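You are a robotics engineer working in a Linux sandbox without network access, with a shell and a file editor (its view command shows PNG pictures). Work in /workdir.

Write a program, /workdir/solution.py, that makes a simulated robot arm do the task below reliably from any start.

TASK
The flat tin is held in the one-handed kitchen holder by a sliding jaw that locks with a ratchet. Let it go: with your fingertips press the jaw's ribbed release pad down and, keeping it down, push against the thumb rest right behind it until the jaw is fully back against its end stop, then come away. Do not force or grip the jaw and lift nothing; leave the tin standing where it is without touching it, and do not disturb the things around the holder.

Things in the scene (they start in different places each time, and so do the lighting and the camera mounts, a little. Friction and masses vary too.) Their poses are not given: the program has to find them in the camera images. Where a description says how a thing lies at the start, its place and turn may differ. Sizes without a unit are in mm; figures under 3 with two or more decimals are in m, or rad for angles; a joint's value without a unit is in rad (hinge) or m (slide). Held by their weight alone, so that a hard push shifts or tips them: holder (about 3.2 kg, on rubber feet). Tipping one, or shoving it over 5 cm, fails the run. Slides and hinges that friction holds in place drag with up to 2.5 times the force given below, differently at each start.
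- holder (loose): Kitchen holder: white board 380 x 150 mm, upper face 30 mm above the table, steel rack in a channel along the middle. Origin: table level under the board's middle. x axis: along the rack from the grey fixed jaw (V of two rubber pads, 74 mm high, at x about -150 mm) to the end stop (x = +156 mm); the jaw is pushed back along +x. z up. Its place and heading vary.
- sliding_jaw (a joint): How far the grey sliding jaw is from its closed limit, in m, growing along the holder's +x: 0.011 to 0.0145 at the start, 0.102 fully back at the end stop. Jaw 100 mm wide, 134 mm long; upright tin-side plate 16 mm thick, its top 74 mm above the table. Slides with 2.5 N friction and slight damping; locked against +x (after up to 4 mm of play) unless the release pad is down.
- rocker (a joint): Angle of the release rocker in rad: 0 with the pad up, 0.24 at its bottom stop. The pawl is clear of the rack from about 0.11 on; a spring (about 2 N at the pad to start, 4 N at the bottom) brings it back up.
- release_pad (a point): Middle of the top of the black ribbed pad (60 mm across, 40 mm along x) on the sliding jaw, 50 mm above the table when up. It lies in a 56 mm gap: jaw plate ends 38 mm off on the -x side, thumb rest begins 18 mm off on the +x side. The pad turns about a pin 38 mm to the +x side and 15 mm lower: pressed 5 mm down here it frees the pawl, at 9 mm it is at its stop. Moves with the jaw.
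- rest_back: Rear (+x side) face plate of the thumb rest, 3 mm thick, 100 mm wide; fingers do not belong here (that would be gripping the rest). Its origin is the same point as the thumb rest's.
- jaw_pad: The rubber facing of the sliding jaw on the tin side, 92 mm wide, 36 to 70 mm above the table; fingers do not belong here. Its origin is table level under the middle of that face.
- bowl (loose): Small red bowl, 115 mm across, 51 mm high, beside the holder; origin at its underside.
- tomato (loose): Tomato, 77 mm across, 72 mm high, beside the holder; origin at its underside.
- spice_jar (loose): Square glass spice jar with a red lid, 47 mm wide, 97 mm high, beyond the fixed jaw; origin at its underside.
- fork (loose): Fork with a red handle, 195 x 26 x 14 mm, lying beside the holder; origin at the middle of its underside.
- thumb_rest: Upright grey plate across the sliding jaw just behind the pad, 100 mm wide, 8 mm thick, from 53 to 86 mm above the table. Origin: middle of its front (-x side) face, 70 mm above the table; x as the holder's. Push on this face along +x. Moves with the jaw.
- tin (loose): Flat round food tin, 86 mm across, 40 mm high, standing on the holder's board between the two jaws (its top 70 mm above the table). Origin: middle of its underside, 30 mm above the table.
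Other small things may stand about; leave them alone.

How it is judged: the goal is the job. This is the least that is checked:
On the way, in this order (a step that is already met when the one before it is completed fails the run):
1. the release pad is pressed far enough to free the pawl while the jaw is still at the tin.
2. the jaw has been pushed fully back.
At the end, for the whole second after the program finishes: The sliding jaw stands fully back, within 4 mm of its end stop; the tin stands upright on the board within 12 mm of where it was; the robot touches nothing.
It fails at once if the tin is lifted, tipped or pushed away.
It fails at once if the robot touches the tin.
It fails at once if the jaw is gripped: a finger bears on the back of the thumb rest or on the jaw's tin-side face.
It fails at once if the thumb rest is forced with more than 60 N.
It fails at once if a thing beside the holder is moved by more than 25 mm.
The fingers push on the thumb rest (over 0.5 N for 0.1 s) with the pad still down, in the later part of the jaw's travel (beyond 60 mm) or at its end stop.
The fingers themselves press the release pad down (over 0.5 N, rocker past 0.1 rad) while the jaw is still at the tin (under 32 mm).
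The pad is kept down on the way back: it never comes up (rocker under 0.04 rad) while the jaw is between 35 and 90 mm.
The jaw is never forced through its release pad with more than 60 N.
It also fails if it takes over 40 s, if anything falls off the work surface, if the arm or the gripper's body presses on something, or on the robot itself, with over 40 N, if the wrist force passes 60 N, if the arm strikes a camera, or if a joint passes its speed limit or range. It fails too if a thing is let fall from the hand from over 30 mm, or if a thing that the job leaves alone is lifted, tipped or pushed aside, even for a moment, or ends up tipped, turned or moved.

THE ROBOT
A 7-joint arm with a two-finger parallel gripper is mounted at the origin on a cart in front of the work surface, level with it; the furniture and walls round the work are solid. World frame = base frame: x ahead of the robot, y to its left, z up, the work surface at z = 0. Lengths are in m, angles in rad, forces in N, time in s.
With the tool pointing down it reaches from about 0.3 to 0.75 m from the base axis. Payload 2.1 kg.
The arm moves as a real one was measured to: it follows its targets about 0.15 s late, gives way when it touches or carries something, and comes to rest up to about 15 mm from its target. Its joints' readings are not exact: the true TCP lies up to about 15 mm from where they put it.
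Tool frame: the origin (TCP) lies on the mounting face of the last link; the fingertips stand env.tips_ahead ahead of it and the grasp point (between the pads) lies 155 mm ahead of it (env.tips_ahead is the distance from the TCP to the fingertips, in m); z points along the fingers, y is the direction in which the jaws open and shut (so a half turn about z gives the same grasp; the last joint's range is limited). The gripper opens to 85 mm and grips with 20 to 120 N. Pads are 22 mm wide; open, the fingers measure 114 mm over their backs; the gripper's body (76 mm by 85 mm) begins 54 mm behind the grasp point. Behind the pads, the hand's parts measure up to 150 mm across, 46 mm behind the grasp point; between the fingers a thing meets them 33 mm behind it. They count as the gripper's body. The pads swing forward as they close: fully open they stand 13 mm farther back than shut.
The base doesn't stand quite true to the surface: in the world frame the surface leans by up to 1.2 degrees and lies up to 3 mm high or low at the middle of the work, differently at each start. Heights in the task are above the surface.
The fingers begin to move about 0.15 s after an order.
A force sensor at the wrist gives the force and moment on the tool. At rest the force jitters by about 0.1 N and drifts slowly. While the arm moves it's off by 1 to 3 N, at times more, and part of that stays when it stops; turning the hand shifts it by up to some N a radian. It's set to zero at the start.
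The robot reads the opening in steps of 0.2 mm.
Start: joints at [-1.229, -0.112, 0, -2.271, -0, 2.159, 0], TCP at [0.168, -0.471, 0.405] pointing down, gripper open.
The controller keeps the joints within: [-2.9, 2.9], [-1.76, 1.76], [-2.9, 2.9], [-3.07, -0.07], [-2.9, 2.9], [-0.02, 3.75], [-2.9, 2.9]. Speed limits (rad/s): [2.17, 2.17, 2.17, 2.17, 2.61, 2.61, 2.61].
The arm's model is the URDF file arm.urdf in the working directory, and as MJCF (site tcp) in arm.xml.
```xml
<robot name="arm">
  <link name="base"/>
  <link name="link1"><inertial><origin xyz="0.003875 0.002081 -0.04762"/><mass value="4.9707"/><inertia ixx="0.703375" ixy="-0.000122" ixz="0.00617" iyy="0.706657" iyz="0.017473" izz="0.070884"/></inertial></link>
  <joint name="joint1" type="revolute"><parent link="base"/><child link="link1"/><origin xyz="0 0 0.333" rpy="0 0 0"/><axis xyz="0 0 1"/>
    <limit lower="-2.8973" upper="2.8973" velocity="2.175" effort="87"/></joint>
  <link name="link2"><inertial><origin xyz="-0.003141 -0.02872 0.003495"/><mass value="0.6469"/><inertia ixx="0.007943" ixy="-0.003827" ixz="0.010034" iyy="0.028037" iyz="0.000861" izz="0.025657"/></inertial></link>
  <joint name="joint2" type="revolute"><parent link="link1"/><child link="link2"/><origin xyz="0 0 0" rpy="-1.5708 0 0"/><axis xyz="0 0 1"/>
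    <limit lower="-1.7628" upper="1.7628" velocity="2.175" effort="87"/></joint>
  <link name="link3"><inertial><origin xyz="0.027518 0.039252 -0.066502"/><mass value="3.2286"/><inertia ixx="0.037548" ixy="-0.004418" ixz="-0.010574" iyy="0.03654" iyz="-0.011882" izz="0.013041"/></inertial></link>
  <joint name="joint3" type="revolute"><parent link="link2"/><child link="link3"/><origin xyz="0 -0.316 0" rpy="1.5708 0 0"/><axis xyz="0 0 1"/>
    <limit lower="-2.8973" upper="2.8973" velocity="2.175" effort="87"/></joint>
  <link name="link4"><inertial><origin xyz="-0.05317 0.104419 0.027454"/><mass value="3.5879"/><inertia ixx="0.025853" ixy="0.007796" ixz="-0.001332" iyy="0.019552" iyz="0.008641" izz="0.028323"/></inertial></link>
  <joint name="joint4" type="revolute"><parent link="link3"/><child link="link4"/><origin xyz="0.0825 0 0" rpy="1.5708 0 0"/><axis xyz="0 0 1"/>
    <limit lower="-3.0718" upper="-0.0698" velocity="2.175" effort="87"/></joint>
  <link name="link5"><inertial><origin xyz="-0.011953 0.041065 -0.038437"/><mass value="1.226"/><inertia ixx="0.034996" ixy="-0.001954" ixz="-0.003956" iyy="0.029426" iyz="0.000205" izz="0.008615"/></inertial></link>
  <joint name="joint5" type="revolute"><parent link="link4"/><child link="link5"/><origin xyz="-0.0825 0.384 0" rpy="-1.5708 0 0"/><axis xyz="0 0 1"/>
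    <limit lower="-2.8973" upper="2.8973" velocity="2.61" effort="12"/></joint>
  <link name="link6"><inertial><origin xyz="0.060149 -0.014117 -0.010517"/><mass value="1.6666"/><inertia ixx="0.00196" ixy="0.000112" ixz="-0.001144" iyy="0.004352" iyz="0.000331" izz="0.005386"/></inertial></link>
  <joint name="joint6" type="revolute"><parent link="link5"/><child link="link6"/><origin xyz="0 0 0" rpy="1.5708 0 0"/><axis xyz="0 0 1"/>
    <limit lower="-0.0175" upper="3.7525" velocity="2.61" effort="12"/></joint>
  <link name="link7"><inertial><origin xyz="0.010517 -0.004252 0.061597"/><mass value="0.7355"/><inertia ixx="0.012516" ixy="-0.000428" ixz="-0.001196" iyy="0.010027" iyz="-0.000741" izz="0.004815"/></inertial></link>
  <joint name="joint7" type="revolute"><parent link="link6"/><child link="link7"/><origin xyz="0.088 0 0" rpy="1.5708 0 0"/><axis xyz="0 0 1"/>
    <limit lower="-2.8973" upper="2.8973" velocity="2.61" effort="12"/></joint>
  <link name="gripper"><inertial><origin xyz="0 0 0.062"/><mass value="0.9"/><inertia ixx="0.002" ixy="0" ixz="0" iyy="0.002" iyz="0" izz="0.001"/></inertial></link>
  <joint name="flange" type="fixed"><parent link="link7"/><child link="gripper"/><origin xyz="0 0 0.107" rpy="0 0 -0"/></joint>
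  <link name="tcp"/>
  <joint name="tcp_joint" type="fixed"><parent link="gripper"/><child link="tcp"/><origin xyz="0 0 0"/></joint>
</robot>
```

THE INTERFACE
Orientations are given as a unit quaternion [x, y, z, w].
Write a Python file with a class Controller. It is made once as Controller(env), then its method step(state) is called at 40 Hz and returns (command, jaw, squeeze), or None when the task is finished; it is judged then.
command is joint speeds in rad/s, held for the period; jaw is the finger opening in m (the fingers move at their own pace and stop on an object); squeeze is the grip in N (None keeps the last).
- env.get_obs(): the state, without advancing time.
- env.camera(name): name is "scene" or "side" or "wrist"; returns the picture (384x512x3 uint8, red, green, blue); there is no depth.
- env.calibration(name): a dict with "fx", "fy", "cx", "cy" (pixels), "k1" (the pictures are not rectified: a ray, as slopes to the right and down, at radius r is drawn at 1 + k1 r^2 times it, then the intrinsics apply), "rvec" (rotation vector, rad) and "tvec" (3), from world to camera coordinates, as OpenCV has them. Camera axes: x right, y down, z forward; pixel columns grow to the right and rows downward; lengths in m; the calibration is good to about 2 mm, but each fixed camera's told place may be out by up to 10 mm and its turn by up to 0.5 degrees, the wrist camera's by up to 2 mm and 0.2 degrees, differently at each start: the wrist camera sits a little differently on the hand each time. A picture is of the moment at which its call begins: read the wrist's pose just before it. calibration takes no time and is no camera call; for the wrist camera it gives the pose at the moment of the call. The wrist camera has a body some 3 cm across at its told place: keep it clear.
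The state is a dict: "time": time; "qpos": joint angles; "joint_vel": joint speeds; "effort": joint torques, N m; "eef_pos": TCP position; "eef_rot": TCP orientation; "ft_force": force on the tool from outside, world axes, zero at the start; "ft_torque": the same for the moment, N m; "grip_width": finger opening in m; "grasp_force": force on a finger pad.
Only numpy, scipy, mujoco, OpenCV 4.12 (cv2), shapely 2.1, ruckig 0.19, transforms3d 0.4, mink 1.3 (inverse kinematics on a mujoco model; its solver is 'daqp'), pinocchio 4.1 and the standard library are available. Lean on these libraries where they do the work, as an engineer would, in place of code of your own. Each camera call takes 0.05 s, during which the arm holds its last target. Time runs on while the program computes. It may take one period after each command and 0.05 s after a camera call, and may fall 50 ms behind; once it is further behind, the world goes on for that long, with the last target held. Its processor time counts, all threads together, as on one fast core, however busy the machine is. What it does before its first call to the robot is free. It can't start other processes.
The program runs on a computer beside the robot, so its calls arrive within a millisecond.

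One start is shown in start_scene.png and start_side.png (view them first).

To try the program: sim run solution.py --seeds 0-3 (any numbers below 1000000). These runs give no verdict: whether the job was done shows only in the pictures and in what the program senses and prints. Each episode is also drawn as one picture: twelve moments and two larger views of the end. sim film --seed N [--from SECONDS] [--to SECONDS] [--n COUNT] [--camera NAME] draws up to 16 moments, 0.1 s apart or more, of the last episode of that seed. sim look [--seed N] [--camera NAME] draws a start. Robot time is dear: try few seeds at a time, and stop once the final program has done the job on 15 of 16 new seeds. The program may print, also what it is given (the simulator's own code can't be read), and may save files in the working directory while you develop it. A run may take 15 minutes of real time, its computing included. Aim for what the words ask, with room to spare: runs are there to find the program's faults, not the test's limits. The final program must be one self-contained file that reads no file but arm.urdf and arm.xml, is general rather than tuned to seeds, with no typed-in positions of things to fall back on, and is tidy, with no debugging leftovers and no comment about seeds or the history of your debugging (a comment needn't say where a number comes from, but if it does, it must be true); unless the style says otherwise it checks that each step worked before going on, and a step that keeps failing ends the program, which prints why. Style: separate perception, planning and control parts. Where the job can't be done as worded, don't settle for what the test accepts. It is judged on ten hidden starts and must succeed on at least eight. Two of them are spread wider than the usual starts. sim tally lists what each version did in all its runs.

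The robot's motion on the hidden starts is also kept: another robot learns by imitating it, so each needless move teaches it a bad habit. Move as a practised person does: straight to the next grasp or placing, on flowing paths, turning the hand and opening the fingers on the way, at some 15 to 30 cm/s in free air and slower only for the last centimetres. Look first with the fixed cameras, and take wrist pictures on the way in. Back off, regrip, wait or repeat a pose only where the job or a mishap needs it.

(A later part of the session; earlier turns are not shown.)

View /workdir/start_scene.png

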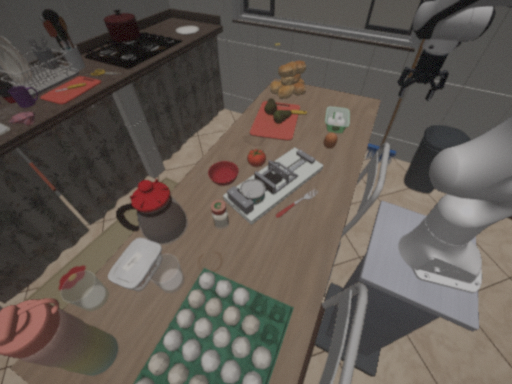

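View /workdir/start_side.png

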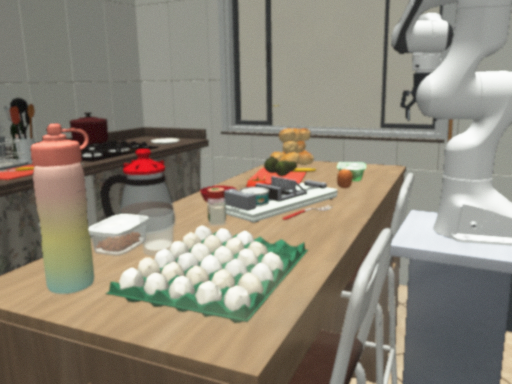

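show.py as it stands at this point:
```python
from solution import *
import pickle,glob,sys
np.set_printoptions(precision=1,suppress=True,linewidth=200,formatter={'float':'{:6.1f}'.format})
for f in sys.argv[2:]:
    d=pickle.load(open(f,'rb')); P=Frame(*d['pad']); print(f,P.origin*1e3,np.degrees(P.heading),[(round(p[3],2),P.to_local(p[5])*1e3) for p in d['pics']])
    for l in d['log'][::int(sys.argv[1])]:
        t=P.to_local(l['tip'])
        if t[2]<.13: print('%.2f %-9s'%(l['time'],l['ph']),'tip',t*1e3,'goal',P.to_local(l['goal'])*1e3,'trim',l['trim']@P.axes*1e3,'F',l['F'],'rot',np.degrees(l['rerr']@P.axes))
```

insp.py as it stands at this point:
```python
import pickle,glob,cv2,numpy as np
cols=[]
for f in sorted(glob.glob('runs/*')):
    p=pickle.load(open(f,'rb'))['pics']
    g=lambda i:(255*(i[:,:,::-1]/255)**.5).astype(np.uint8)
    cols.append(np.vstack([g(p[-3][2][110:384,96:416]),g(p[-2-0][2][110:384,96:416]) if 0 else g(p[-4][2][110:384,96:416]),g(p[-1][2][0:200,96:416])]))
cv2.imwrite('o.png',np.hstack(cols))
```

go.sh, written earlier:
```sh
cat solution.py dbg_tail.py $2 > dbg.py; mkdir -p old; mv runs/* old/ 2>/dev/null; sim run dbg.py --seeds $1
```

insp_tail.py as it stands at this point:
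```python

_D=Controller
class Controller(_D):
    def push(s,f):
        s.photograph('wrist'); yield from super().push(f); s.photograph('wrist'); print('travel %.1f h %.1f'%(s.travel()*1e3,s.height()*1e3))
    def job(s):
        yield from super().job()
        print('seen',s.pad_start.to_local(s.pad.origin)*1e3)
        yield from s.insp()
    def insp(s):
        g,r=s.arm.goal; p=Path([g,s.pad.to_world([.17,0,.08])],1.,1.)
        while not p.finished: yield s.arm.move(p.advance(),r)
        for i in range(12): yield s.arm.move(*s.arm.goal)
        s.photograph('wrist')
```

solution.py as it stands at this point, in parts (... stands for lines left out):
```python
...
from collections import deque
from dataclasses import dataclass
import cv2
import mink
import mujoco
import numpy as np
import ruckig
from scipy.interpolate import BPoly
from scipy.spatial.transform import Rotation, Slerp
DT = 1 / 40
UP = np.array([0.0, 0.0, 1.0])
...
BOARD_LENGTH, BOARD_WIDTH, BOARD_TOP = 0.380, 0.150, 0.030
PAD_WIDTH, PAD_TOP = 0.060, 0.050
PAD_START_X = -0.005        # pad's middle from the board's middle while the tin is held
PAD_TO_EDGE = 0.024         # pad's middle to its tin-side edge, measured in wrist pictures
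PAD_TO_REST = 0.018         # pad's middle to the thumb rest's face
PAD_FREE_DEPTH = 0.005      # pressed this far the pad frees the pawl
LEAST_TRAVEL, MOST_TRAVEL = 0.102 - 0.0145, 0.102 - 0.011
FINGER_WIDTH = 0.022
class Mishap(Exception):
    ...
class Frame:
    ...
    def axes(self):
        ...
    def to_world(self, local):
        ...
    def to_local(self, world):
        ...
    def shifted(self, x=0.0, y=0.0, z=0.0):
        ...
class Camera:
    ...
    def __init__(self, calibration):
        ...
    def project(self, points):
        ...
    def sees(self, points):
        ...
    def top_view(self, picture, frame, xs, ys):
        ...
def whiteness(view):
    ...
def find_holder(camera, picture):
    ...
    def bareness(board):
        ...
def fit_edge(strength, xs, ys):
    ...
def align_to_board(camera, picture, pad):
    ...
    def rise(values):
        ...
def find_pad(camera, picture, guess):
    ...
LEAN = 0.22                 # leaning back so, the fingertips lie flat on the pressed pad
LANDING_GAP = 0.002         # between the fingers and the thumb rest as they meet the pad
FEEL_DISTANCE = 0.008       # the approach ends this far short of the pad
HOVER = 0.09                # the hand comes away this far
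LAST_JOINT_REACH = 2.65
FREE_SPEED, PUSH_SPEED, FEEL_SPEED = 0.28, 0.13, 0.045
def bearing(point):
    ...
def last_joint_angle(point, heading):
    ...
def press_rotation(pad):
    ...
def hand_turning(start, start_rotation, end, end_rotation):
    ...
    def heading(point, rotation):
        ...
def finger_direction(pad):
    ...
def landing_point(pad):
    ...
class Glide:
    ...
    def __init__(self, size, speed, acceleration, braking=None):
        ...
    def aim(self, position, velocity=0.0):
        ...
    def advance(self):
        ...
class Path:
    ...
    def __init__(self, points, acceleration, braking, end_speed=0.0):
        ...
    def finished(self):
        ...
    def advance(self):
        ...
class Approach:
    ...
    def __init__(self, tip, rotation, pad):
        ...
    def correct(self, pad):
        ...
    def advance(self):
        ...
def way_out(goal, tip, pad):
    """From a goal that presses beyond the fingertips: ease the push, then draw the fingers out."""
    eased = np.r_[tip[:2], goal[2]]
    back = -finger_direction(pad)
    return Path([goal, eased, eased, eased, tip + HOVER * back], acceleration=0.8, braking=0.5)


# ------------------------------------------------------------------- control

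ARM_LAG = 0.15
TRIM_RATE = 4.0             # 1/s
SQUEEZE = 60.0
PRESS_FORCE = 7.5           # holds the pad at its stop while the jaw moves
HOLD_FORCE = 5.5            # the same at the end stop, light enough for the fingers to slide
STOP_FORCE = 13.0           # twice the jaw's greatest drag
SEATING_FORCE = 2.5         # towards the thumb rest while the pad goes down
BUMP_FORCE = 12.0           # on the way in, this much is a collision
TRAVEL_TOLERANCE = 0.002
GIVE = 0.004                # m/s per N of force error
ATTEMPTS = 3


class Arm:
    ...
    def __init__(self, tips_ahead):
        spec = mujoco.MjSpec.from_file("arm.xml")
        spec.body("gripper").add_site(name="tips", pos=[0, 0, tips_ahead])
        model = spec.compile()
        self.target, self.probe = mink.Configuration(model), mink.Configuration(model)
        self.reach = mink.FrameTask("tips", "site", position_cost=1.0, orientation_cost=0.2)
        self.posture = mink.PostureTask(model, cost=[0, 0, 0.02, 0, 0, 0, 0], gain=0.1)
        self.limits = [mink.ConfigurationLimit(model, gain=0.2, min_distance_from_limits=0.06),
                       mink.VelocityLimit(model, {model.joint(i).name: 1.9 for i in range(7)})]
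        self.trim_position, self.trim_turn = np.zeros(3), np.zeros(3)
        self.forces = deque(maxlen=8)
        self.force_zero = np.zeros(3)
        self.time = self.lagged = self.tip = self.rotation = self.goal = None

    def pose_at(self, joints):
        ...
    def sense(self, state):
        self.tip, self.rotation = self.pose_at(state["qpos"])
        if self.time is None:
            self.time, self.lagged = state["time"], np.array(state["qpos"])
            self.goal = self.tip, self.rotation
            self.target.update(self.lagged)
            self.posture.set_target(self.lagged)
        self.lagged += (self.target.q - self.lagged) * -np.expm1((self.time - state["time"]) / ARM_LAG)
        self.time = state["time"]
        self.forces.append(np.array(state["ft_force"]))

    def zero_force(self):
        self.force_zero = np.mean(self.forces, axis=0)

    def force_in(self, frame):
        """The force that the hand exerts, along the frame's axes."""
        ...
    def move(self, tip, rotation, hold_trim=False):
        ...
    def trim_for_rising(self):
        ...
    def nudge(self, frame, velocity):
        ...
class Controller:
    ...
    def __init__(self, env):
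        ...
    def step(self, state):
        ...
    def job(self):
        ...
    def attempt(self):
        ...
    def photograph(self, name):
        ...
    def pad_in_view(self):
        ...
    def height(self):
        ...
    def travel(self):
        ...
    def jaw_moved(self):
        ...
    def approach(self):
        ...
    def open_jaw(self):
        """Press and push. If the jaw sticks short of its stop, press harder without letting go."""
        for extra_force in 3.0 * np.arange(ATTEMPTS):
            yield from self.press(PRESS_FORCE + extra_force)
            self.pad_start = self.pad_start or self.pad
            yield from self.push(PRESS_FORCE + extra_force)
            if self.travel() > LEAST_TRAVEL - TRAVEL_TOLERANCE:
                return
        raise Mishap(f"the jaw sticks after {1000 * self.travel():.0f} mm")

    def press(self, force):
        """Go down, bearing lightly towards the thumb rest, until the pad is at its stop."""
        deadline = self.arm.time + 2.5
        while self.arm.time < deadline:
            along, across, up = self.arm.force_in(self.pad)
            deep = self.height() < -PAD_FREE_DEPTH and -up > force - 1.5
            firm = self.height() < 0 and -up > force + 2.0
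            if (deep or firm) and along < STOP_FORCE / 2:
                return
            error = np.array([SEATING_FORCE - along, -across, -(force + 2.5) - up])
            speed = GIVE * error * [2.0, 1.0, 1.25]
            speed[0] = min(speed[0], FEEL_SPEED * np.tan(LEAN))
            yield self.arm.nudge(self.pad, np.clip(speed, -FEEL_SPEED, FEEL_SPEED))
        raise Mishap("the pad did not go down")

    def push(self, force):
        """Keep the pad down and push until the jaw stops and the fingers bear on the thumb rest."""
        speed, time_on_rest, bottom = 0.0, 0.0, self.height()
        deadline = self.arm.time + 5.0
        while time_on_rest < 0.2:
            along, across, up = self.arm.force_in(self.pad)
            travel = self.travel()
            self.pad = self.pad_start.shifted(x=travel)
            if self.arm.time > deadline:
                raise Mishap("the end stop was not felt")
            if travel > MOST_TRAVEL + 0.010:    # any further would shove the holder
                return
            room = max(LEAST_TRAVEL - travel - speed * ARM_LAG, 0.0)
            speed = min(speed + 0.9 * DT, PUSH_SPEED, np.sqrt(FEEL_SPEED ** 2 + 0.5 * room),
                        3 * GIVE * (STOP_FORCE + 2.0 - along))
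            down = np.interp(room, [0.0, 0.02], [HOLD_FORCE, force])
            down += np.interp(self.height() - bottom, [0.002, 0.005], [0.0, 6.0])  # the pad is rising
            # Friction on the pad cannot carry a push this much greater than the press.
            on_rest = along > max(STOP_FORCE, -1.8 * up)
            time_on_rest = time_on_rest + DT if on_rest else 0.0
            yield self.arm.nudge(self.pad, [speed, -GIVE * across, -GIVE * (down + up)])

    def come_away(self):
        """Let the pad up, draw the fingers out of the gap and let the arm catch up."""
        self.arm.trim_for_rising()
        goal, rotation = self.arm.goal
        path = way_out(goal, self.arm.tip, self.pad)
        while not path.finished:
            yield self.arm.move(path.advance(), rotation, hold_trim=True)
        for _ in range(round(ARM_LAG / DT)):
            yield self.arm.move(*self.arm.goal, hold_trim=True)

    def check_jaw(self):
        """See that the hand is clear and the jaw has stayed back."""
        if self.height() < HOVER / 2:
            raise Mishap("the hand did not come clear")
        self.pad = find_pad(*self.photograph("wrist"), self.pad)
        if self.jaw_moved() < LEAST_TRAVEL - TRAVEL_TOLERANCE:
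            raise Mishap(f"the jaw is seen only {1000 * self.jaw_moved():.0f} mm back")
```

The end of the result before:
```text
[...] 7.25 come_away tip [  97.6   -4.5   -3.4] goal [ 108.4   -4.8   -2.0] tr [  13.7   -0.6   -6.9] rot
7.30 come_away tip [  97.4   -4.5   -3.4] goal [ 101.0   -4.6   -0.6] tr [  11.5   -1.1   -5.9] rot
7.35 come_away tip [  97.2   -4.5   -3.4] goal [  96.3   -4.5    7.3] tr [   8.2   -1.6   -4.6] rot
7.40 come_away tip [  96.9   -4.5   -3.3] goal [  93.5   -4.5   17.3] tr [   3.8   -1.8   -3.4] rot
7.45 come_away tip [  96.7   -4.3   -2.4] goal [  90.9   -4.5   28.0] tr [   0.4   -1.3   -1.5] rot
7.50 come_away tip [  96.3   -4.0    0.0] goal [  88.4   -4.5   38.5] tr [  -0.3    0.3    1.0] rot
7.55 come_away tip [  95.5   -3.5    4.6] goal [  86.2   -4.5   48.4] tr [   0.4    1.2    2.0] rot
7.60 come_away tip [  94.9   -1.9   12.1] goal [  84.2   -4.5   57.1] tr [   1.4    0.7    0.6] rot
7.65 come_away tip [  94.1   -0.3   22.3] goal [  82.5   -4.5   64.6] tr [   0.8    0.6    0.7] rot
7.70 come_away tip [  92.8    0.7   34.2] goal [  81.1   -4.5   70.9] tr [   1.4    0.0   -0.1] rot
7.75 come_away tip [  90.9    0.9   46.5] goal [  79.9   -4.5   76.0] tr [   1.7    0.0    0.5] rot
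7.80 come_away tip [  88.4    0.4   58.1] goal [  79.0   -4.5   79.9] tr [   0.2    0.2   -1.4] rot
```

```bash
cd /workdir; cp solution.py v1.py; python - <<'E'
s=open('solution.py').read()
def rep(a,b):
    global s
    assert a in s,a
    s=s.replace(a,b)
a=s.index("HOLD_FORCE ="); b=s.index("BUMP_FORCE =")
s=s[:a]+'''LIGHT_PRESS = 3.5           # at the end stop: light enough for the fingers to slide on the pad
LANDING_PUSH = 2.5          # towards the thumb rest while the pad goes down
PUSH_LIMIT = 12.0           # a harder push can slide the whole holder
STOP_PUSH = 8.5, 11.0       # at the end stop, for a free-running and for a stiff jaw
'''+s[b:]
rep("SEATING_FORCE","LANDING_PUSH")
rep("""    back = -finger_direction(pad)
    return Path([goal, eased, eased, eased, tip + HOVER * back], acceleration=0.8, braking=0.5)""",
"""    lifted = tip + pad.axes @ [-0.004, 0, HOVER / 2]
    clear = tip - HOVER * finger_direction(pad)
    return Path([goal, eased, eased, eased, lifted, clear], acceleration=0.8, braking=0.5)""")
rep("self.forces = deque(maxlen=8)","self.forces, self.tips = deque(maxlen=8), deque(maxlen=5)")
rep("""        self.forces.append(np.array(state["ft_force"]))
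""","""        self.forces.append(np.array(state["ft_force"]))
        self.tips.append(self.tip)

    @property
    def halted(self):
        return np.linalg.norm(self.tips[-1] - self.tips[0]) < 0.0012
""")
rep("""            yield from self.push(PRESS_FORCE + extra_force)
            if self.travel() > LEAST_TRAVEL - TRAVEL_TOLERANCE:
                return
""","""            drag = yield from self.push(PRESS_FORCE + extra_force)
            if drag is not None:
                yield from self.push_home(np.clip(drag + 4.0, *STOP_PUSH))
                return
""")
a=s.index("    def push(self"); b=s.index("    def come_away")
s=s[:a]+'''    def push(self, force):
        """Keep the pad down and push the jaw to within a few mm of its end stop.
        Returns the jaw's drag, or None if it sticks on the way."""
        speed, time_stuck, drags = 0.0, 0.0, deque([0.0], maxlen=20)
        bottom, travel = self.height(), self.travel()
        deadline = self.arm.time + 4.0
        while travel < LEAST_TRAVEL - TRAVEL_TOLERANCE:
            along, across, up = self.arm.force_in(self.pad)
            drags.append(along)
            time_stuck = time_stuck + DT if self.arm.halted and along > PUSH_LIMIT - 2.0 else 0.0
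            if time_stuck > 0.25 or self.arm.time > deadline:
                return None
            room = max(LEAST_TRAVEL - travel - speed * ARM_LAG, 0.0)
            speed = min(speed + 0.9 * DT, PUSH_SPEED, np.sqrt(FEEL_SPEED ** 2 + 0.4 * room),
                        5 * GIVE * (PUSH_LIMIT - along))
            down = force + np.interp(self.height() - bottom, [0.0005, 0.003], [0.0, 6.0])
            rise = min(-GIVE * (down + up), 0.008)
            yield self.arm.nudge(self.pad, [speed, -GIVE * across, rise])
            # The rack may climb by two degrees; any faster rise is the pad coming up.
            bottom = min(self.height(), bottom + 0.035 * (self.travel() - travel))
            travel = self.travel()
            self.pad = self.pad_start.shifted(x=travel)
        return np.median(drags)

    def push_home(self, force):
        """Push until the jaw halts. The press lightens as the push builds up, so that the
        thumb rest takes the push rather than the friction on the pad."""
        time_pushing, time_on_rest, bottom = 0.0, 0.0, self.height()
        deadline = self.arm.time + 2.5
        while time_on_rest < 0.12 and time_pushing < 0.8 and self.travel() < MOST_TRAVEL + 0.008:
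            if self.arm.time > deadline:
                raise Mishap("the end stop was not felt")
            along, across, up = self.arm.force_in(self.pad)
            if along > force - 1.5:
                time_pushing += DT
                # Friction on the pad cannot carry a push this much greater than the press.
                if self.arm.halted and along > -1.9 * up:
                    time_on_rest += DT
            down = np.interp(along, [force - 4.0, force - 1.5], [PRESS_FORCE - 1.0, LIGHT_PRESS])
            down += np.interp(self.height() - bottom, [0.0015, 0.004], [0.0, 6.0])
            speed = GIVE * np.array([force - along, -across, -down - up]) * [3.0, 1.0, 2.0]
            yield self.arm.nudge(self.pad, np.clip(speed, -FEEL_SPEED, FEEL_SPEED))

'''+s[b:]
rep("""mm back")
""" if False else """            raise Mishap(f"the jaw is seen only {1000 * self.jaw_moved():.0f} mm back")
""","""            raise Mishap(f"the jaw is seen only {1000 * self.jaw_moved():.0f} mm back")
        if self.jaw_moved() > MOST_TRAVEL + 2 * TRAVEL_TOLERANCE:
            print("Warning: the jaw has gone further than its travel, so the holder has slid.")
""")
open('solution.py','w').write(s)
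t=open('insp_tail.py').read().replace('def push(','def push_home(').replace("s.photograph('wrist'); yield from super().push(f); s.photograph('wrist')","yield from super().push_home(f); s.photograph('wrist'); s.pics.append(s.pics[-1])")
open('insp_tail.py','w').write(t)
E
mkdir -p keep; for s in 103 115 101 5; do sh go.sh $s-$s insp_tail.py| grep 'Done\|trav\|peaks\|Att\|Err'; python show.py 2 runs/* | awk '/push|come_away/' | sed 's/trim \[[^]]*\]//; s/rot.*//' | head -n -11; cp runs/* keep; done; cp keep/* runs; python insp.py
```

View /workdir/o.png

```text
  peaks (forces smoothed over 0.04 s; joint_speed as a share of its limit): {'wrist_N': 9.29, 'joint_speed': 0.54}
    NameError: name 'STOP_FORCE' is not defined. Did you mean: 'BUMP_FORCE'?
  peaks (forces smoothed over 0.04 s; joint_speed as a share of its limit): {'wrist_N': 10.48, 'joint_speed': 0.41}
    NameError: name 'STOP_FORCE' is not defined. Did you mean: 'BUMP_FORCE'?
  peaks (forces smoothed over 0.04 s; joint_speed as a share of its limit): {'wrist_N': 6.63, 'joint_speed': 0.34}
    NameError: name 'STOP_FORCE' is not defined. Did you mean: 'BUMP_FORCE'?
  peaks (forces smoothed over 0.04 s; joint_speed as a share of its limit): {'wrist_N': 7.57, 'joint_speed': 0.42}
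    NameError: name 'STOP_FORCE' is not defined. Did you mean: 'BUMP_FORCE'?
Traceback (most recent call last):
  File "/workdir/show.py", line 5, in <module>
    d=pickle.load(open(f,'rb')); P=Frame(*d['pad']); print(f,P.origin*1e3,np.degrees(P.heading),[(round(p[3],2),P.to_local(p[5])*1e3) for p in d['pics']])
                  ~~~~^^^^^^^^
FileNotFoundError: [Errno 2] No such file or directory: 'runs/*'
cp: cannot stat 'runs/*': No such file or directory
Traceback (most recent call last):
  File "/workdir/show.py", line 5, in <module>
    d=pickle.load(open(f,'rb')); P=Frame(*d['pad']); print(f,P.origin*1e3,np.degrees(P.heading),[(round(p[3],2),P.to_local(p[5])*1e3) for p in d['pics']])
                  ~~~~^^^^^^^^
FileNotFoundError: [Errno 2] No such file or directory: 'runs/*'
cp: cannot stat 'runs/*': No such file or directory
Traceback (most recent call last):
  File "/workdir/show.py", line 5, in <module>
    d=pickle.load(open(f,'rb')); P=Frame(*d['pad']); print(f,P.origin*1e3,np.degrees(P.heading),[(round(p[3],2),P.to_local(p[5])*1e3) for p in d['pics']])
                  ~~~~^^^^^^^^
FileNotFoundError: [Errno 2] No such file or directory: 'runs/*'
cp: cannot stat 'runs/*': No such file or directory
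Traceback (most recent call last):
  File "/workdir/show.py", line 5, in <module>
    d=pickle.load(open(f,'rb')); P=Frame(*d['pad']); print(f,P.origin*1e3,np.degrees(P.heading),[(round(p[3],2),P.to_local(p[5])*1e3) for p in d['pics']])
                  ~~~~^^^^^^^^
FileNotFoundError: [Errno 2] No such file or directory: 'runs/*'
cp: cannot stat 'runs/*': No such file or directory
cp: cannot stat 'keep/*': No such file or directory
Traceback (most recent call last):
  File "/workdir/insp.py", line 7, in <module>
    cv2.imwrite('o.png',np.hstack(cols))
                        ~~~~~~~~~^^^^^^
ValueError: need at least one array to concatenate
```

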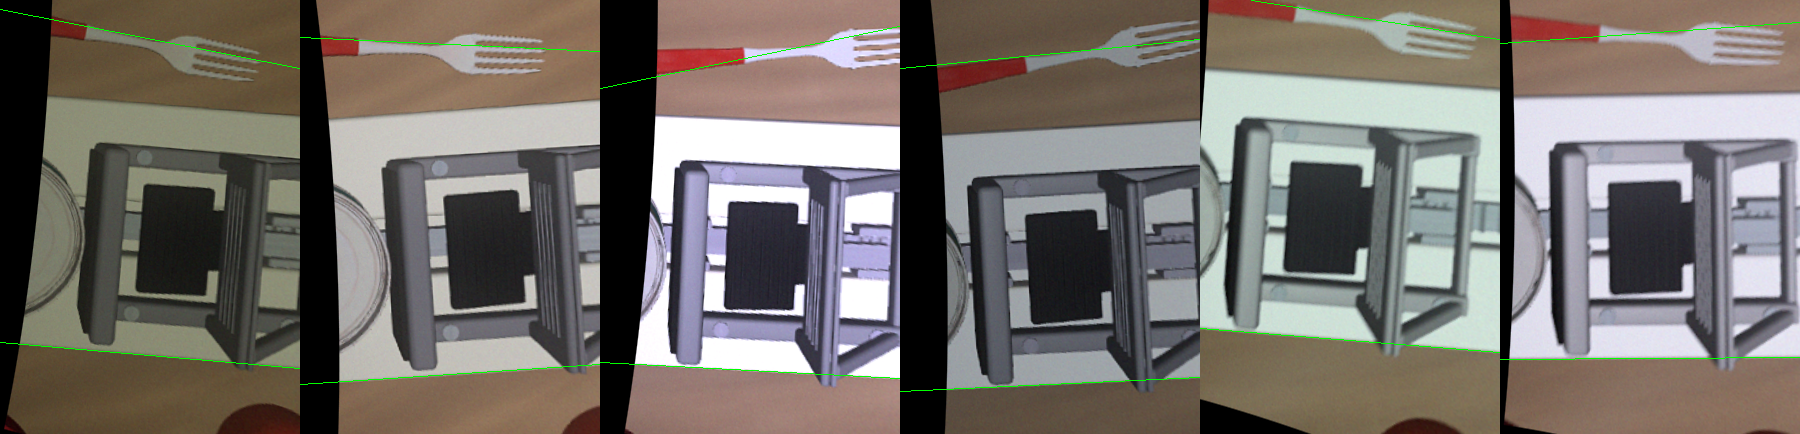

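```bash
cd /workdir; sed -i 's|STOP_FORCE / 2|PUSH_LIMIT / 2|' solution.py; cat > lint.py <<'E'
import re,solution,collections
c=collections.Counter(re.findall(r'(?<![."\w])[A-Z][A-Z_]+\b',open('solution.py').read()))
bad=[k for k in c if not hasattr(solution,k) or c[k]<2]; print(bad); assert not bad
E
python lint.py && for s in 103 115 101 5; do sh go.sh $s-$s insp_tail.py| grep 'Done\|trav\|peaks\|Att\|Err'; cp runs/* keep || break; python show.py 2 runs/* | awk '/push|come_away/' | sed 's/trim \[[^]]*\]//; s/rot.*//' | head -n -11;  done; cp keep/* runs; python insp.py
```

View /workdir/o.png

```text
[]
  peaks (forces smoothed over 0.04 s; joint_speed as a share of its limit): {'wrist_N': 16.36, 'joint_speed': 0.54}
    travel 90.7 h -6.6
    Done: the jaw has gone 89 mm back to its end stop.
3.55 push      tip [   4.7    1.7   -5.7] goal [   6.8   -0.9  -14.7]  F [   3.4    1.5  -11.1] 
3.60 push      tip [   4.9    1.9   -5.6] goal [   9.6   -1.8  -14.3]  F [   3.0    4.9  -15.0] 
3.65 push      tip [   5.1    1.9   -5.6] goal [  14.6   -2.8  -13.9]  F [   3.3    5.0  -14.4] 
3.70 push      tip [   5.5    1.9   -5.6] goal [  21.1   -3.8  -13.5]  F [   3.8    5.3  -14.0] 
3.75 push      tip [   6.6    1.8   -5.6] goal [  27.6   -4.9  -13.1]  F [   4.5    5.0  -13.5] 
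3.80 push      tip [   9.4    1.6   -5.6] goal [  34.1   -5.7  -12.7]  F [   5.0    3.8  -12.8] 
3.85 push      tip [  14.2    1.1   -5.5] goal [  40.6   -6.2  -12.3]  F [   4.9    2.2  -11.5] 
3.90 push      tip [  20.4    0.7   -5.4] goal [  47.1   -6.4  -11.9]  F [   4.0    1.1   -9.6] 
3.95 push      tip [  27.5    0.4   -5.2] goal [  53.6   -6.4  -11.9]  F [   3.7   -0.8   -6.9] 
4.00 push      tip [  35.0    0.0   -5.2] goal [  60.1   -6.3  -12.4]  F [   3.3   -0.5   -4.1] 
4.05 push      tip [  42.4   -0.3   -5.3] goal [  66.3   -6.1  -13.2]  F [   3.3   -0.9   -3.7] 
4.10 push      tip [  49.4   -0.6   -5.3] goal [  72.0   -6.0  -13.7]  F [   4.3   -0.9   -5.3] 
4.15 push      tip [  56.1   -0.9   -5.4] goal [  77.2   -5.6  -13.9]  F [   3.0   -1.8   -7.2] 
4.20 push      tip [  62.4   -1.1   -5.4] goal [  81.9   -5.4  -13.9]  F [   2.8   -0.9   -7.6] 
4.25 push      tip [  68.3   -1.3   -5.5] goal [  86.1   -5.2  -13.8]  F [   3.2   -1.0   -7.5] 
4.30 push      tip [  73.8   -1.5   -5.5] goal [  89.8   -5.0  -14.0]  F [   3.2   -0.6   -6.8] 
4.35 push      tip [  78.7   -1.6   -5.5] goal [  92.9   -5.0  -14.1]  F [   2.5   -0.4   -6.7] 
4.40 push      tip [  83.0   -1.7   -5.5] goal [  95.6   -4.8  -14.2]  F [   2.9   -0.7   -7.5] 
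4.45 push      tip [  86.8   -1.8   -5.6] goal [  97.9   -4.8  -14.0]  F [   3.1   -0.2   -8.4] 
4.50 push      tip [  90.1   -1.9   -5.6] goal [ 100.1   -4.8  -13.9]  F [   2.9   -0.2   -7.8] 
4.55 push_home tip [  93.0   -2.0   -5.6] goal [ 102.4   -4.8  -13.4]  F [   2.9    0.6   -8.0] 
4.60 push_home tip [  94.2   -1.8   -5.6] goal [ 102.2   -5.2  -11.2]  F [  10.9    2.6  -11.2] 
4.65 push_home tip [  94.0   -1.8   -5.7] goal [ 101.8   -5.9   -9.0]  F [   8.3    3.7  -12.7] 
4.70 push_home tip [  94.1   -1.8   -5.7] goal [ 100.9   -6.6   -6.7]  F [  10.4    3.5  -12.6] 
4.75 push_home tip [  94.1   -1.7   -5.6] goal [ 100.3   -7.3   -4.5]  F [   9.4    3.4  -12.2] 
4.80 push_home tip [  94.1   -1.6   -5.5] goal [  99.8   -8.1   -2.2]  F [   9.2    3.7   -9.9] 
4.85 push_home tip [  94.1   -1.6   -5.4] goal [  99.6   -8.8   -0.2]  F [   8.5    3.5   -8.0] 
4.90 push_home tip [  94.2   -1.5   -5.2] goal [ 100.7   -9.3    0.6]  F [   6.2    2.6   -5.4] 
4.95 push_home tip [  94.8   -1.4   -4.8] goal [ 102.8   -9.7   -0.4]  F [   4.5    1.6   -3.3] 
5.00 push_home tip [  95.6   -1.2   -4.1] goal [ 104.9   -9.9   -1.6]  F [   5.4    1.3   -2.6] 
5.05 push_home tip [  95.8   -1.4   -4.1] goal [ 105.5  -10.0   -3.2]  F [   7.6   -0.6    1.2] 
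5.10 push_home tip [  95.9   -1.5   -4.1] goal [ 105.8   -9.7   -5.0]  F [   8.7   -1.3    0.8] 
5.15 push_home tip [  95.9   -1.5   -4.1] goal [ 105.1   -9.4   -6.7]  F [   9.7   -1.6    0.9] 
5.20 come_away tip [  95.9   -1.6   -4.2] goal [ 108.5    2.6   -8.4]  F [  10.1   -2.0   -0.3] 
5.30 come_away tip [  95.9   -1.6   -4.4] goal [ 108.2    2.5   -8.4]  F [   9.4   -1.9   -3.2] 
5.35 come_away tip [  95.8   -1.6   -4.4] goal [ 107.1    2.1   -8.4]  F [   9.3   -1.6   -3.6] 
5.40 come_away tip [  95.9   -1.6   -4.4] goal [ 104.5    1.2   -8.4]  F [   9.3   -1.7   -3.5] 
5.45 come_away tip [  95.8   -1.6   -4.4] goal [ 100.1   -0.2   -8.1]  F [   9.2   -1.6   -3.6] 
5.50 come_away tip [  95.7   -1.6   -4.4] goal [  96.2   -1.3   -3.2]  F [   7.9   -1.6   -3.4] 
5.55 come_away tip [  95.6   -1.6   -4.4] goal [  94.5   -1.5    5.2]  F [   5.3   -1.9   -3.5] 
5.60 come_away tip [  95.4   -1.5   -4.4] goal [  92.9   -1.5   14.9]  F [   2.3   -2.1   -3.2] 
5.65 come_away tip [  95.4   -1.2   -3.9] goal [  91.1   -1.6   25.3]  F [   1.3   -0.8   -0.7] 
5.70 come_away tip [  95.1   -1.0   -2.6] goal [  89.1   -1.6   35.9]  F [   0.9    1.0    1.8] 
5.75 come_away tip [  94.5   -0.6    0.6] goal [  87.0   -1.6   45.9]  F [   1.9    1.5    3.7] 
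5.80 come_away tip [  93.6    0.3    6.5] goal [  84.9   -1.6   54.9]  F [  -0.7    0.7    2.2] 
  peaks (forces smoothed over 0.04 s; joint_speed as a share of its limit): {'wrist_N': 15.7, 'joint_speed': 0.41}
    travel 94.9 h -3.8
    Done: the jaw has gone 92 mm back to its end stop.
4.20 push      tip [   5.4    0.6   -3.3] goal [   9.6   -3.3  -13.6]  F [   2.9    5.0  -14.4] 
4.25 push      tip [   5.9    0.5   -3.3] goal [  13.6   -4.4  -13.2]  F [   2.3    5.4  -13.2] 
4.30 push      tip [   6.3    0.5   -3.3] goal [  19.6   -5.4  -12.8]  F [   2.5    4.5  -13.7] 
4.35 push      tip [   7.2    0.4   -3.3] goal [  26.1   -6.2  -12.4]  F [   3.4    4.3  -14.1] 
4.40 push      tip [   9.2    0.3   -3.3] goal [  32.6   -7.1  -12.0]  F [   4.5    4.1  -13.5] 
4.45 push      tip [  13.1   -0.0   -3.2] goal [  39.1   -7.8  -11.6]  F [   4.5    3.7  -12.6] 
4.50 push      tip [  18.8   -0.2   -3.2] goal [  45.6   -8.5  -11.2]  F [   4.9    3.0  -13.2] 
4.55 push      tip [  25.8   -0.6   -3.1] goal [  52.1   -9.1  -10.8]  F [   4.7    3.6  -13.7] 
4.60 push      tip [  33.5   -0.9   -3.0] goal [  58.6   -9.8  -10.4]  F [   3.7    3.1  -13.3] 
4.65 push      tip [  41.4   -1.2   -3.0] goal [  64.9  -10.2  -10.0]  F [   3.0    1.6  -11.3] 
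4.70 push      tip [  49.0   -1.5   -2.9] goal [  70.6  -10.5   -9.6]  F [   2.7    1.6  -11.0] 
4.75 push      tip [  56.2   -1.8   -2.9] goal [  75.8  -10.9   -9.2]  F [   2.5    2.0   -9.8] 
4.80 push      tip [  62.9   -2.1   -2.8] goal [  80.5  -11.2   -9.0]  F [   3.1    1.6   -8.8] 
4.85 push      tip [  69.0   -2.3   -2.7] goal [  84.6  -11.5   -8.6]  F [   2.2    1.1  -10.0] 
4.90 push      tip [  74.4   -2.5   -2.7] goal [  88.2  -11.5   -8.2]  F [   1.8   -0.1   -8.9] 
4.95 push      tip [  79.2   -2.7   -2.5] goal [  91.3  -11.4   -8.2]  F [   1.6   -0.9   -7.2] 
5.00 push      tip [  83.3   -2.9   -2.5] goal [  94.0  -11.1   -8.4]  F [   2.1   -1.4   -6.1] 
5.05 push      tip [  86.7   -3.1   -2.4] goal [  96.2  -10.9   -8.8]  F [   1.9   -1.0   -5.2] 
5.10 push      tip [  89.6   -3.2   -2.3] goal [  98.5  -10.6   -9.6]  F [   1.5   -1.5   -3.2] 
5.15 push_home tip [  92.0   -3.3   -2.2] goal [ 100.7  -10.2  -11.2]  F [   1.6   -2.2   -2.7] 
5.20 push_home tip [  93.9   -3.4   -2.3] goal [ 103.0   -9.9  -12.3]  F [   1.9   -1.3   -3.8] 
5.25 push_home tip [  95.6   -3.5   -2.4] goal [ 105.2   -9.6  -13.0]  F [   2.3   -1.7   -5.2] 
5.30 push_home tip [  97.0   -3.4   -2.5] goal [ 107.2   -9.4  -12.5]  F [   5.6   -0.2   -7.9] 
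5.35 push_home tip [  96.9   -3.4   -2.6] goal [ 107.9   -9.6  -10.3]  F [   6.9    1.1   -9.9] 
5.40 push_home tip [  97.1   -3.4   -2.6] goal [ 108.3   -9.9   -8.0]  F [   8.6    1.1  -10.1] 
5.45 push_home tip [  97.1   -3.4   -2.6] goal [ 107.9  -10.1   -5.8]  F [   9.1    1.1  -10.2] 
5.50 push_home tip [  97.1   -3.4   -2.6] goal [ 107.4  -10.3   -3.5]  F [   9.6    1.2   -9.9] 
5.55 push_home tip [  97.1   -3.3   -2.4] goal [ 106.8  -10.6   -1.4]  F [   9.3    1.6   -8.8] 
5.60 push_home tip [  97.2   -3.2   -2.3] goal [ 106.9  -10.9    0.1]  F [   7.9    1.6   -6.7] 
5.65 push_home tip [  97.6   -3.1   -2.1] goal [ 108.2  -11.1    0.4]  F [   5.8    0.7   -4.6] 
5.70 push_home tip [  98.5   -3.1   -1.8] goal [ 110.4  -11.2   -0.7]  F [   4.2    0.6   -3.2] 
5.75 push_home tip [  99.9   -3.1   -1.4] goal [ 112.3  -11.3   -1.8]  F [   6.2    0.5   -2.5] 
5.80 push_home tip [ 100.0   -3.1   -1.3] goal [ 112.4  -11.4   -2.8]  F [   8.1    0.2   -0.7] 
5.85 push_home tip [ 100.1   -3.2   -1.3] goal [ 112.4  -11.4   -3.9]  F [   8.8    0.2   -0.8] 
5.90 push_home tip [ 100.1   -3.2   -1.3] goal [ 112.0  -11.5   -4.9]  F [   9.2    0.2   -1.1] 
5.95 come_away tip [ 100.1   -3.2   -1.4] goal [ 115.3   -0.1   -5.2]  F [   9.2    0.2   -1.8] 
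6.05 come_away tip [ 100.1   -3.3   -1.5] goal [ 115.0   -0.2   -5.2]  F [   9.1   -0.2   -3.3] 
6.10 come_away tip [ 100.1   -3.2   -1.5] goal [ 113.8   -0.4   -5.2]  F [   9.0   -0.2   -3.4] 
6.15 come_away tip [ 100.1   -3.2   -1.5] goal [ 111.1   -1.0   -5.2]  F [   8.9   -0.3   -3.3] 
6.20 come_away tip [ 100.0   -3.2   -1.5] goal [ 106.5   -1.9   -5.0]  F [   8.4   -0.2   -3.2] 
6.25 come_away tip [  99.9   -3.2   -1.5] goal [ 101.3   -2.9   -1.7]  F [   6.8   -0.3   -3.3] 
6.30 come_away tip [  99.7   -3.2   -1.5] goal [  99.1   -3.1    6.5]  F [   4.1   -0.2   -3.2] 
6.35 come_away tip [  99.5   -3.1   -1.5] goal [  97.4   -3.2   16.3]  F [   0.5   -0.3   -3.0] 
6.40 come_away tip [  99.3   -3.1   -1.3] goal [  95.6   -3.2   26.8]  F [  -1.6   -0.5   -1.4] 
6.45 come_away tip [  99.2   -3.0    0.2] goal [  93.6   -3.2   37.4]  F [  -0.6    0.2    2.0] 
6.50 come_away tip [  98.5   -2.9    3.5] goal [  91.4   -3.2   47.6]  F [  -0.4    1.3    3.4] 
6.55 come_away tip [  97.5   -2.4    9.8] goal [  89.3   -3.2   56.8]  F [  -0.9    1.5    2.3] 
  peaks (forces smoothed over 0.04 s; joint_speed as a share of its limit): {'wrist_N': 14.64, 'joint_speed': 0.45}
    travel 91.8 h -4.5
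    Done: the jaw has gone 91 mm back to its end stop.
4.25 push      tip [   3.2   -0.1   -6.3] goal [   5.3   -1.2  -14.7]  F [   4.3    3.4  -13.0] 
4.30 push      tip [   3.5   -0.1   -6.2] goal [   9.2   -2.1  -14.3]  F [   4.2    4.2  -11.6] 
4.35 push      tip [   3.8   -0.3   -6.2] goal [  15.3   -2.7  -13.9]  F [   4.4    3.0  -11.0] 
4.40 push      tip [   4.4   -0.4   -6.1] goal [  21.8   -3.2  -13.5]  F [   4.9    2.0  -10.0] 
4.45 push      tip [   6.0   -0.7   -5.8] goal [  28.3   -3.3  -13.6]  F [   5.5    0.0   -5.9] 
4.50 push      tip [   9.1   -0.9   -5.7] goal [  34.3   -3.2  -14.1]  F [   6.3   -0.3   -4.7] 
4.55 push      tip [  13.9   -1.2   -5.6] goal [  39.3   -3.2  -14.5]  F [   6.9   -0.2   -5.8] 
4.60 push      tip [  20.4   -1.5   -5.5] goal [  44.9   -3.1  -14.9]  F [   6.3   -0.3   -5.6] 
4.65 push      tip [  27.6   -1.8   -5.4] goal [  51.3   -3.1  -15.1]  F [   5.1   -0.3   -6.9] 
4.70 push      tip [  35.1   -2.0   -5.3] goal [  57.8   -3.1  -15.1]  F [   4.5    0.4   -7.7] 
4.75 push      tip [  42.3   -2.3   -5.2] goal [  63.9   -3.3  -14.9]  F [   4.2    1.0   -8.3] 
4.80 push      tip [  49.2   -2.5   -5.0] goal [  69.6   -3.6  -14.9]  F [   5.0    1.9   -7.7] 
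4.85 push      tip [  55.8   -2.8   -4.9] goal [  74.9   -4.1  -14.6]  F [   5.0    2.4   -9.4] 
4.90 push      tip [  62.2   -3.0   -4.7] goal [  79.6   -4.5  -14.2]  F [   4.7    1.8   -9.3] 
4.95 push      tip [  68.3   -3.3   -4.6] goal [  83.8   -4.9  -14.0]  F [   4.9    2.5   -8.9] 
5.00 push      tip [  74.2   -3.5   -4.5] goal [  87.4   -5.5  -13.6]  F [   4.8    3.0   -9.0] 
5.05 push      tip [  79.5   -3.7   -4.4] goal [  90.5   -6.1  -13.4]  F [   3.7    2.9   -9.0] 
5.10 push      tip [  84.4   -3.9   -4.3] goal [  93.0   -6.6  -13.0]  F [   3.9    2.8   -9.2] 
5.15 push      tip [  88.5   -4.1   -4.2] goal [  95.2   -7.3  -12.7]  F [   4.4    3.2   -8.7] 
5.20 push_home tip [  92.0   -4.3   -4.1] goal [  97.5   -7.9  -12.2]  F [   4.3    3.2   -8.7] 
5.25 push_home tip [  94.3   -4.5   -4.2] goal [  98.6   -8.5  -10.7]  F [   8.7    2.8  -10.8] 
5.30 push_home tip [  94.2   -4.5   -4.1] goal [  97.8   -9.1   -8.4]  F [   8.8    3.1  -11.6] 
5.35 push_home tip [  94.3   -4.6   -3.9] goal [  97.7   -9.4   -6.7]  F [   8.5    1.4   -7.1] 
5.40 push_home tip [  94.3   -4.5   -4.0] goal [  97.5   -9.8   -5.0]  F [   8.9    1.7   -8.0] 
5.45 push_home tip [  94.4   -4.5   -3.7] goal [  97.9  -10.0   -4.1]  F [   7.2    1.0   -4.8] 
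5.50 push_home tip [  94.9   -4.4   -3.4] goal [  99.5  -10.2   -4.5]  F [   5.7    1.1   -3.6] 
5.55 push_home tip [  95.2   -4.3   -3.0] goal [ 101.2  -10.5   -5.2]  F [   5.5    1.5   -3.6] 
5.60 push_home tip [  95.6   -4.3   -2.7] goal [ 102.8  -10.7   -5.7]  F [   6.0    1.0   -3.7] 
5.65 push_home tip [  96.4   -4.3   -2.2] goal [ 104.3  -10.8   -6.3]  F [   6.0    0.5   -3.9] 
5.70 push_home tip [  97.1   -4.4   -2.1] goal [ 104.7  -10.8   -6.7]  F [   9.1   -0.3   -4.1] 
5.75 push_home tip [  97.1   -4.4   -2.2] goal [ 103.6  -10.8   -6.2]  F [  10.3    0.4   -6.5] 
5.80 push_home tip [  97.2   -4.4   -2.2] goal [ 102.2  -10.9   -5.3]  F [  11.0    0.3   -6.6] 
5.85 push_home tip [  97.1   -4.4   -2.2] goal [ 100.8  -11.0   -4.6]  F [  10.4    0.3   -6.2] 
5.90 push_home tip [  97.1   -4.3   -2.2] goal [ 100.0  -11.1   -4.0]  F [   9.7    0.6   -6.1] 
5.95 push_home tip [  97.0   -4.3   -2.2] goal [  99.7  -11.2   -3.4]  F [   8.9    0.9   -5.9] 
6.00 push_home tip [  97.0   -4.3   -2.2] goal [  99.6  -11.5   -2.9]  F [   8.5    1.0   -5.9] 
6.05 push_home tip [  97.0   -4.3   -2.2] goal [  99.7  -11.7   -2.3]  F [   8.3    1.0   -5.9] 
6.10 push_home tip [  97.0   -4.3   -2.2] goal [  99.9  -11.8   -1.8]  F [   8.2    1.0   -5.8] 
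6.15 push_home tip [  97.0   -4.3   -2.2] goal [ 100.1  -12.1   -1.2]  F [   8.2    1.1   -6.0] 
6.20 push_home tip [  97.0   -4.3   -2.2] goal [ 100.2  -12.3   -0.8]  F [   8.4    1.0   -5.6] 
6.25 push_home tip [  97.0   -4.3   -2.1] goal [ 100.2  -12.4   -0.5]  F [   8.4    0.8   -5.2] 
6.35 come_away tip [  97.0   -4.3   -2.1] goal [ 110.7   -0.4   -1.1]  F [   8.4    0.6   -4.6] 
6.40 come_away tip [  97.0   -4.3   -2.1] goal [ 110.1   -0.6   -1.1]  F [   8.3    0.5   -4.4] 
6.45 come_away tip [  97.0   -4.3   -2.1] goal [ 108.2   -1.1   -1.1]  F [   8.1    0.4   -4.5] 
6.50 come_away tip [  97.0   -4.3   -2.1] goal [ 104.7   -2.1   -1.0]  F [   8.0    0.6   -4.5] 
6.55 come_away tip [  96.9   -4.3   -2.1] goal [  99.5   -3.6    0.1]  F [   7.3    0.8   -4.3] 
6.60 come_away tip [  96.8   -4.2   -2.1] goal [  96.5   -4.1    7.0]  F [   5.9    1.0   -4.2] 
6.65 come_away tip [  96.6   -4.2   -2.1] goal [  94.8   -4.3   16.0]  F [   3.4    1.2   -4.1] 
6.70 come_away tip [  96.5   -4.0   -1.7] goal [  93.0   -4.3   26.0]  F [   1.0    1.0   -2.1] 
6.75 come_away tip [  96.5   -3.9   -0.2] goal [  90.9   -4.3   36.3]  F [   1.0    0.6    1.7] 
6.80 come_away tip [  95.9   -3.7    2.9] goal [  88.7   -4.3   46.4]  F [   1.5    0.6    3.4] 
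6.85 come_away tip [  95.4   -2.7    9.0] goal [  86.5   -4.3   55.6]  F [   0.9    1.0    1.1] 
  peaks (forces smoothed over 0.04 s; joint_speed as a share of its limit): {'wrist_N': 15.95, 'joint_speed': 0.42}
    travel 95.0 h -7.1
    Done: the jaw has gone 91 mm back to its end stop.
4.20 push      tip [   4.8    0.9   -4.3] goal [   7.8   -0.6  -13.8]  F [   3.9    3.5  -13.6] 
4.25 push      tip [   4.8    1.0   -4.2] goal [  11.7   -1.6  -13.4]  F [   3.9    5.1  -12.6] 
4.30 push      tip [   4.9    0.9   -4.2] goal [  17.8   -2.6  -13.0]  F [   4.5    4.7  -12.9] 
4.35 push      tip [   5.0    0.9   -4.2] goal [  24.3   -3.5  -12.6]  F [   5.3    4.5  -13.3] 
4.40 push      tip [   5.6    0.8   -4.2] goal [  29.6   -4.3  -12.2]  F [   7.1    3.9  -13.6] 
4.45 push      tip [   7.9    0.6   -4.2] goal [  33.4   -5.0  -11.8]  F [   8.6    3.0  -13.2] 
4.50 push      tip [  12.3    0.4   -4.2] goal [  36.2   -5.6  -11.4]  F [   9.1    3.3  -11.5] 
4.55 push      tip [  18.2    0.2   -4.4] goal [  40.5   -6.4  -11.0]  F [   7.2    4.1  -12.2] 
4.60 push      tip [  24.4   -0.1   -4.4] goal [  45.7   -6.9  -10.6]  F [   6.9    2.0  -11.3] 
4.65 push      tip [  30.0   -0.4   -4.5] goal [  50.9   -7.2  -10.2]  F [   6.8    1.2  -10.4] 
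4.70 push      tip [  34.8   -0.6   -4.5] goal [  56.4   -7.4   -9.8]  F [   6.4    1.4   -9.8] 
4.75 push      tip [  39.3   -0.8   -4.6] goal [  61.4   -7.7   -9.4]  F [   7.3    1.5   -9.7] 
4.80 push      tip [  43.8   -1.0   -4.6] goal [  66.4   -8.2   -9.1]  F [   6.8    2.3   -8.4] 
4.85 push      tip [  48.5   -1.1   -4.7] goal [  71.0   -8.6   -9.1]  F [   7.6    2.2   -7.5] 
4.90 push      tip [  53.5   -1.3   -4.7] goal [  75.2   -9.0   -9.1]  F [   7.8    1.9   -7.6] 
4.95 push      tip [  58.5   -1.5   -4.8] goal [  79.7   -9.3   -9.2]  F [   7.4    1.3   -7.0] 
5.00 push      tip [  63.6   -1.7   -4.9] goal [  84.3   -9.6   -9.3]  F [   7.1    1.6   -6.9] 
5.05 push      tip [  68.4   -1.9   -5.0] goal [  88.5   -9.8   -9.3]  F [   7.3    0.9   -7.3] 
5.10 push      tip [  72.9   -2.0   -5.1] goal [  92.3   -9.9   -9.4]  F [   8.1    0.4   -7.6] 
5.15 push      tip [  77.3   -2.2   -5.1] goal [  95.6   -9.8   -9.3]  F [   7.0   -0.8   -7.9] 
5.20 push      tip [  81.5   -2.4   -5.2] goal [  98.4   -9.7   -9.3]  F [   6.1   -0.6   -7.3] 
5.25 push      tip [  85.4   -2.5   -5.2] goal [ 100.8   -9.6   -9.5]  F [   6.3   -0.2   -6.6] 
5.30 push      tip [  88.9   -2.6   -5.2] goal [ 103.0   -9.5   -9.9]  F [   5.9   -0.8   -5.0] 
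5.35 push_home tip [  91.9   -2.8   -5.2] goal [ 105.3   -9.2  -10.6]  F [   6.5   -1.3   -4.4] 
5.40 push_home tip [  94.6   -2.9   -5.2] goal [ 107.5   -9.1  -11.4]  F [   6.2   -0.8   -4.3] 
5.45 push_home tip [  96.8   -3.0   -5.1] goal [ 109.8   -8.9  -12.4]  F [   6.1   -0.8   -4.0] 
5.50 push_home tip [  98.7   -3.1   -5.0] goal [ 112.0   -8.7  -13.3]  F [   6.7   -0.9   -4.7] 
5.55 push_home tip [ 100.1   -3.0   -5.0] goal [ 113.7   -8.6  -12.8]  F [   8.7   -0.3   -6.5] 
5.60 push_home tip [ 100.2   -3.0   -5.1] goal [ 113.9   -8.7  -11.0]  F [  10.9    0.7   -8.7] 
5.65 push_home tip [ 100.3   -3.0   -5.1] goal [ 113.9   -8.9   -8.7]  F [  11.5    1.1   -9.3] 
5.70 push_home tip [ 100.3   -3.0   -5.1] goal [ 113.5   -9.2   -6.5]  F [  11.6    1.3   -9.4] 
5.75 push_home tip [ 100.3   -3.0   -5.0] goal [ 112.9   -9.4   -4.2]  F [  12.1    1.2   -9.0] 
5.80 push_home tip [ 100.3   -2.9   -4.9] goal [ 112.5   -9.7   -2.6]  F [  11.5    1.4   -7.1] 
5.85 push_home tip [ 100.3   -2.9   -4.8] goal [ 112.4  -10.0   -1.6]  F [  10.9    1.4   -5.6] 
5.90 push_home tip [ 100.3   -2.8   -4.7] goal [ 112.8  -10.3   -1.3]  F [  10.4    1.7   -3.8] 
5.95 push_home tip [ 100.3   -2.8   -4.7] goal [ 113.2  -10.6   -1.5]  F [  10.4    1.6   -2.9] 
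6.05 come_away tip [ 100.4   -2.8   -4.7] goal [ 116.2    0.5   -1.2]  F [  10.6    1.5   -2.5] 
6.10 come_away tip [ 100.3   -2.8   -4.7] goal [ 115.5    0.3   -1.2]  F [  10.9    1.7   -2.6] 
6.15 come_away tip [ 100.3   -2.8   -4.7] goal [ 113.7   -0.0   -1.2]  F [  10.8    1.6   -2.6] 
6.20 come_away tip [ 100.3   -2.8   -4.7] goal [ 110.1   -0.8   -1.2]  F [  10.6    1.7   -2.5] 
6.25 come_away tip [ 100.2   -2.8   -4.7] goal [ 104.6   -1.9   -0.7]  F [   9.6    1.5   -2.5] 
6.30 come_away tip [ 100.1   -2.8   -4.7] goal [ 100.3   -2.6    5.1]  F [   7.6    1.3   -2.6] 
6.35 come_away tip [  99.8   -2.8   -4.7] goal [  98.3   -2.7   14.1]  F [   4.2    0.3   -2.0] 
6.40 come_away tip [  99.6   -2.6   -4.3] goal [  96.4   -2.8   24.0]  F [   0.9    0.1   -0.6] 
6.45 come_away tip [  99.4   -2.4   -2.9] goal [  94.3   -2.8   34.3]  F [   0.4    0.5    3.2] 
6.50 come_away tip [  98.7   -1.9    0.2] goal [  92.0   -2.8   44.3]  F [   0.0   -0.2    4.4] 
6.55 come_away tip [  97.9   -1.0    6.3] goal [  89.8   -2.8   53.4]  F [  -1.1   -0.5    3.1]
```

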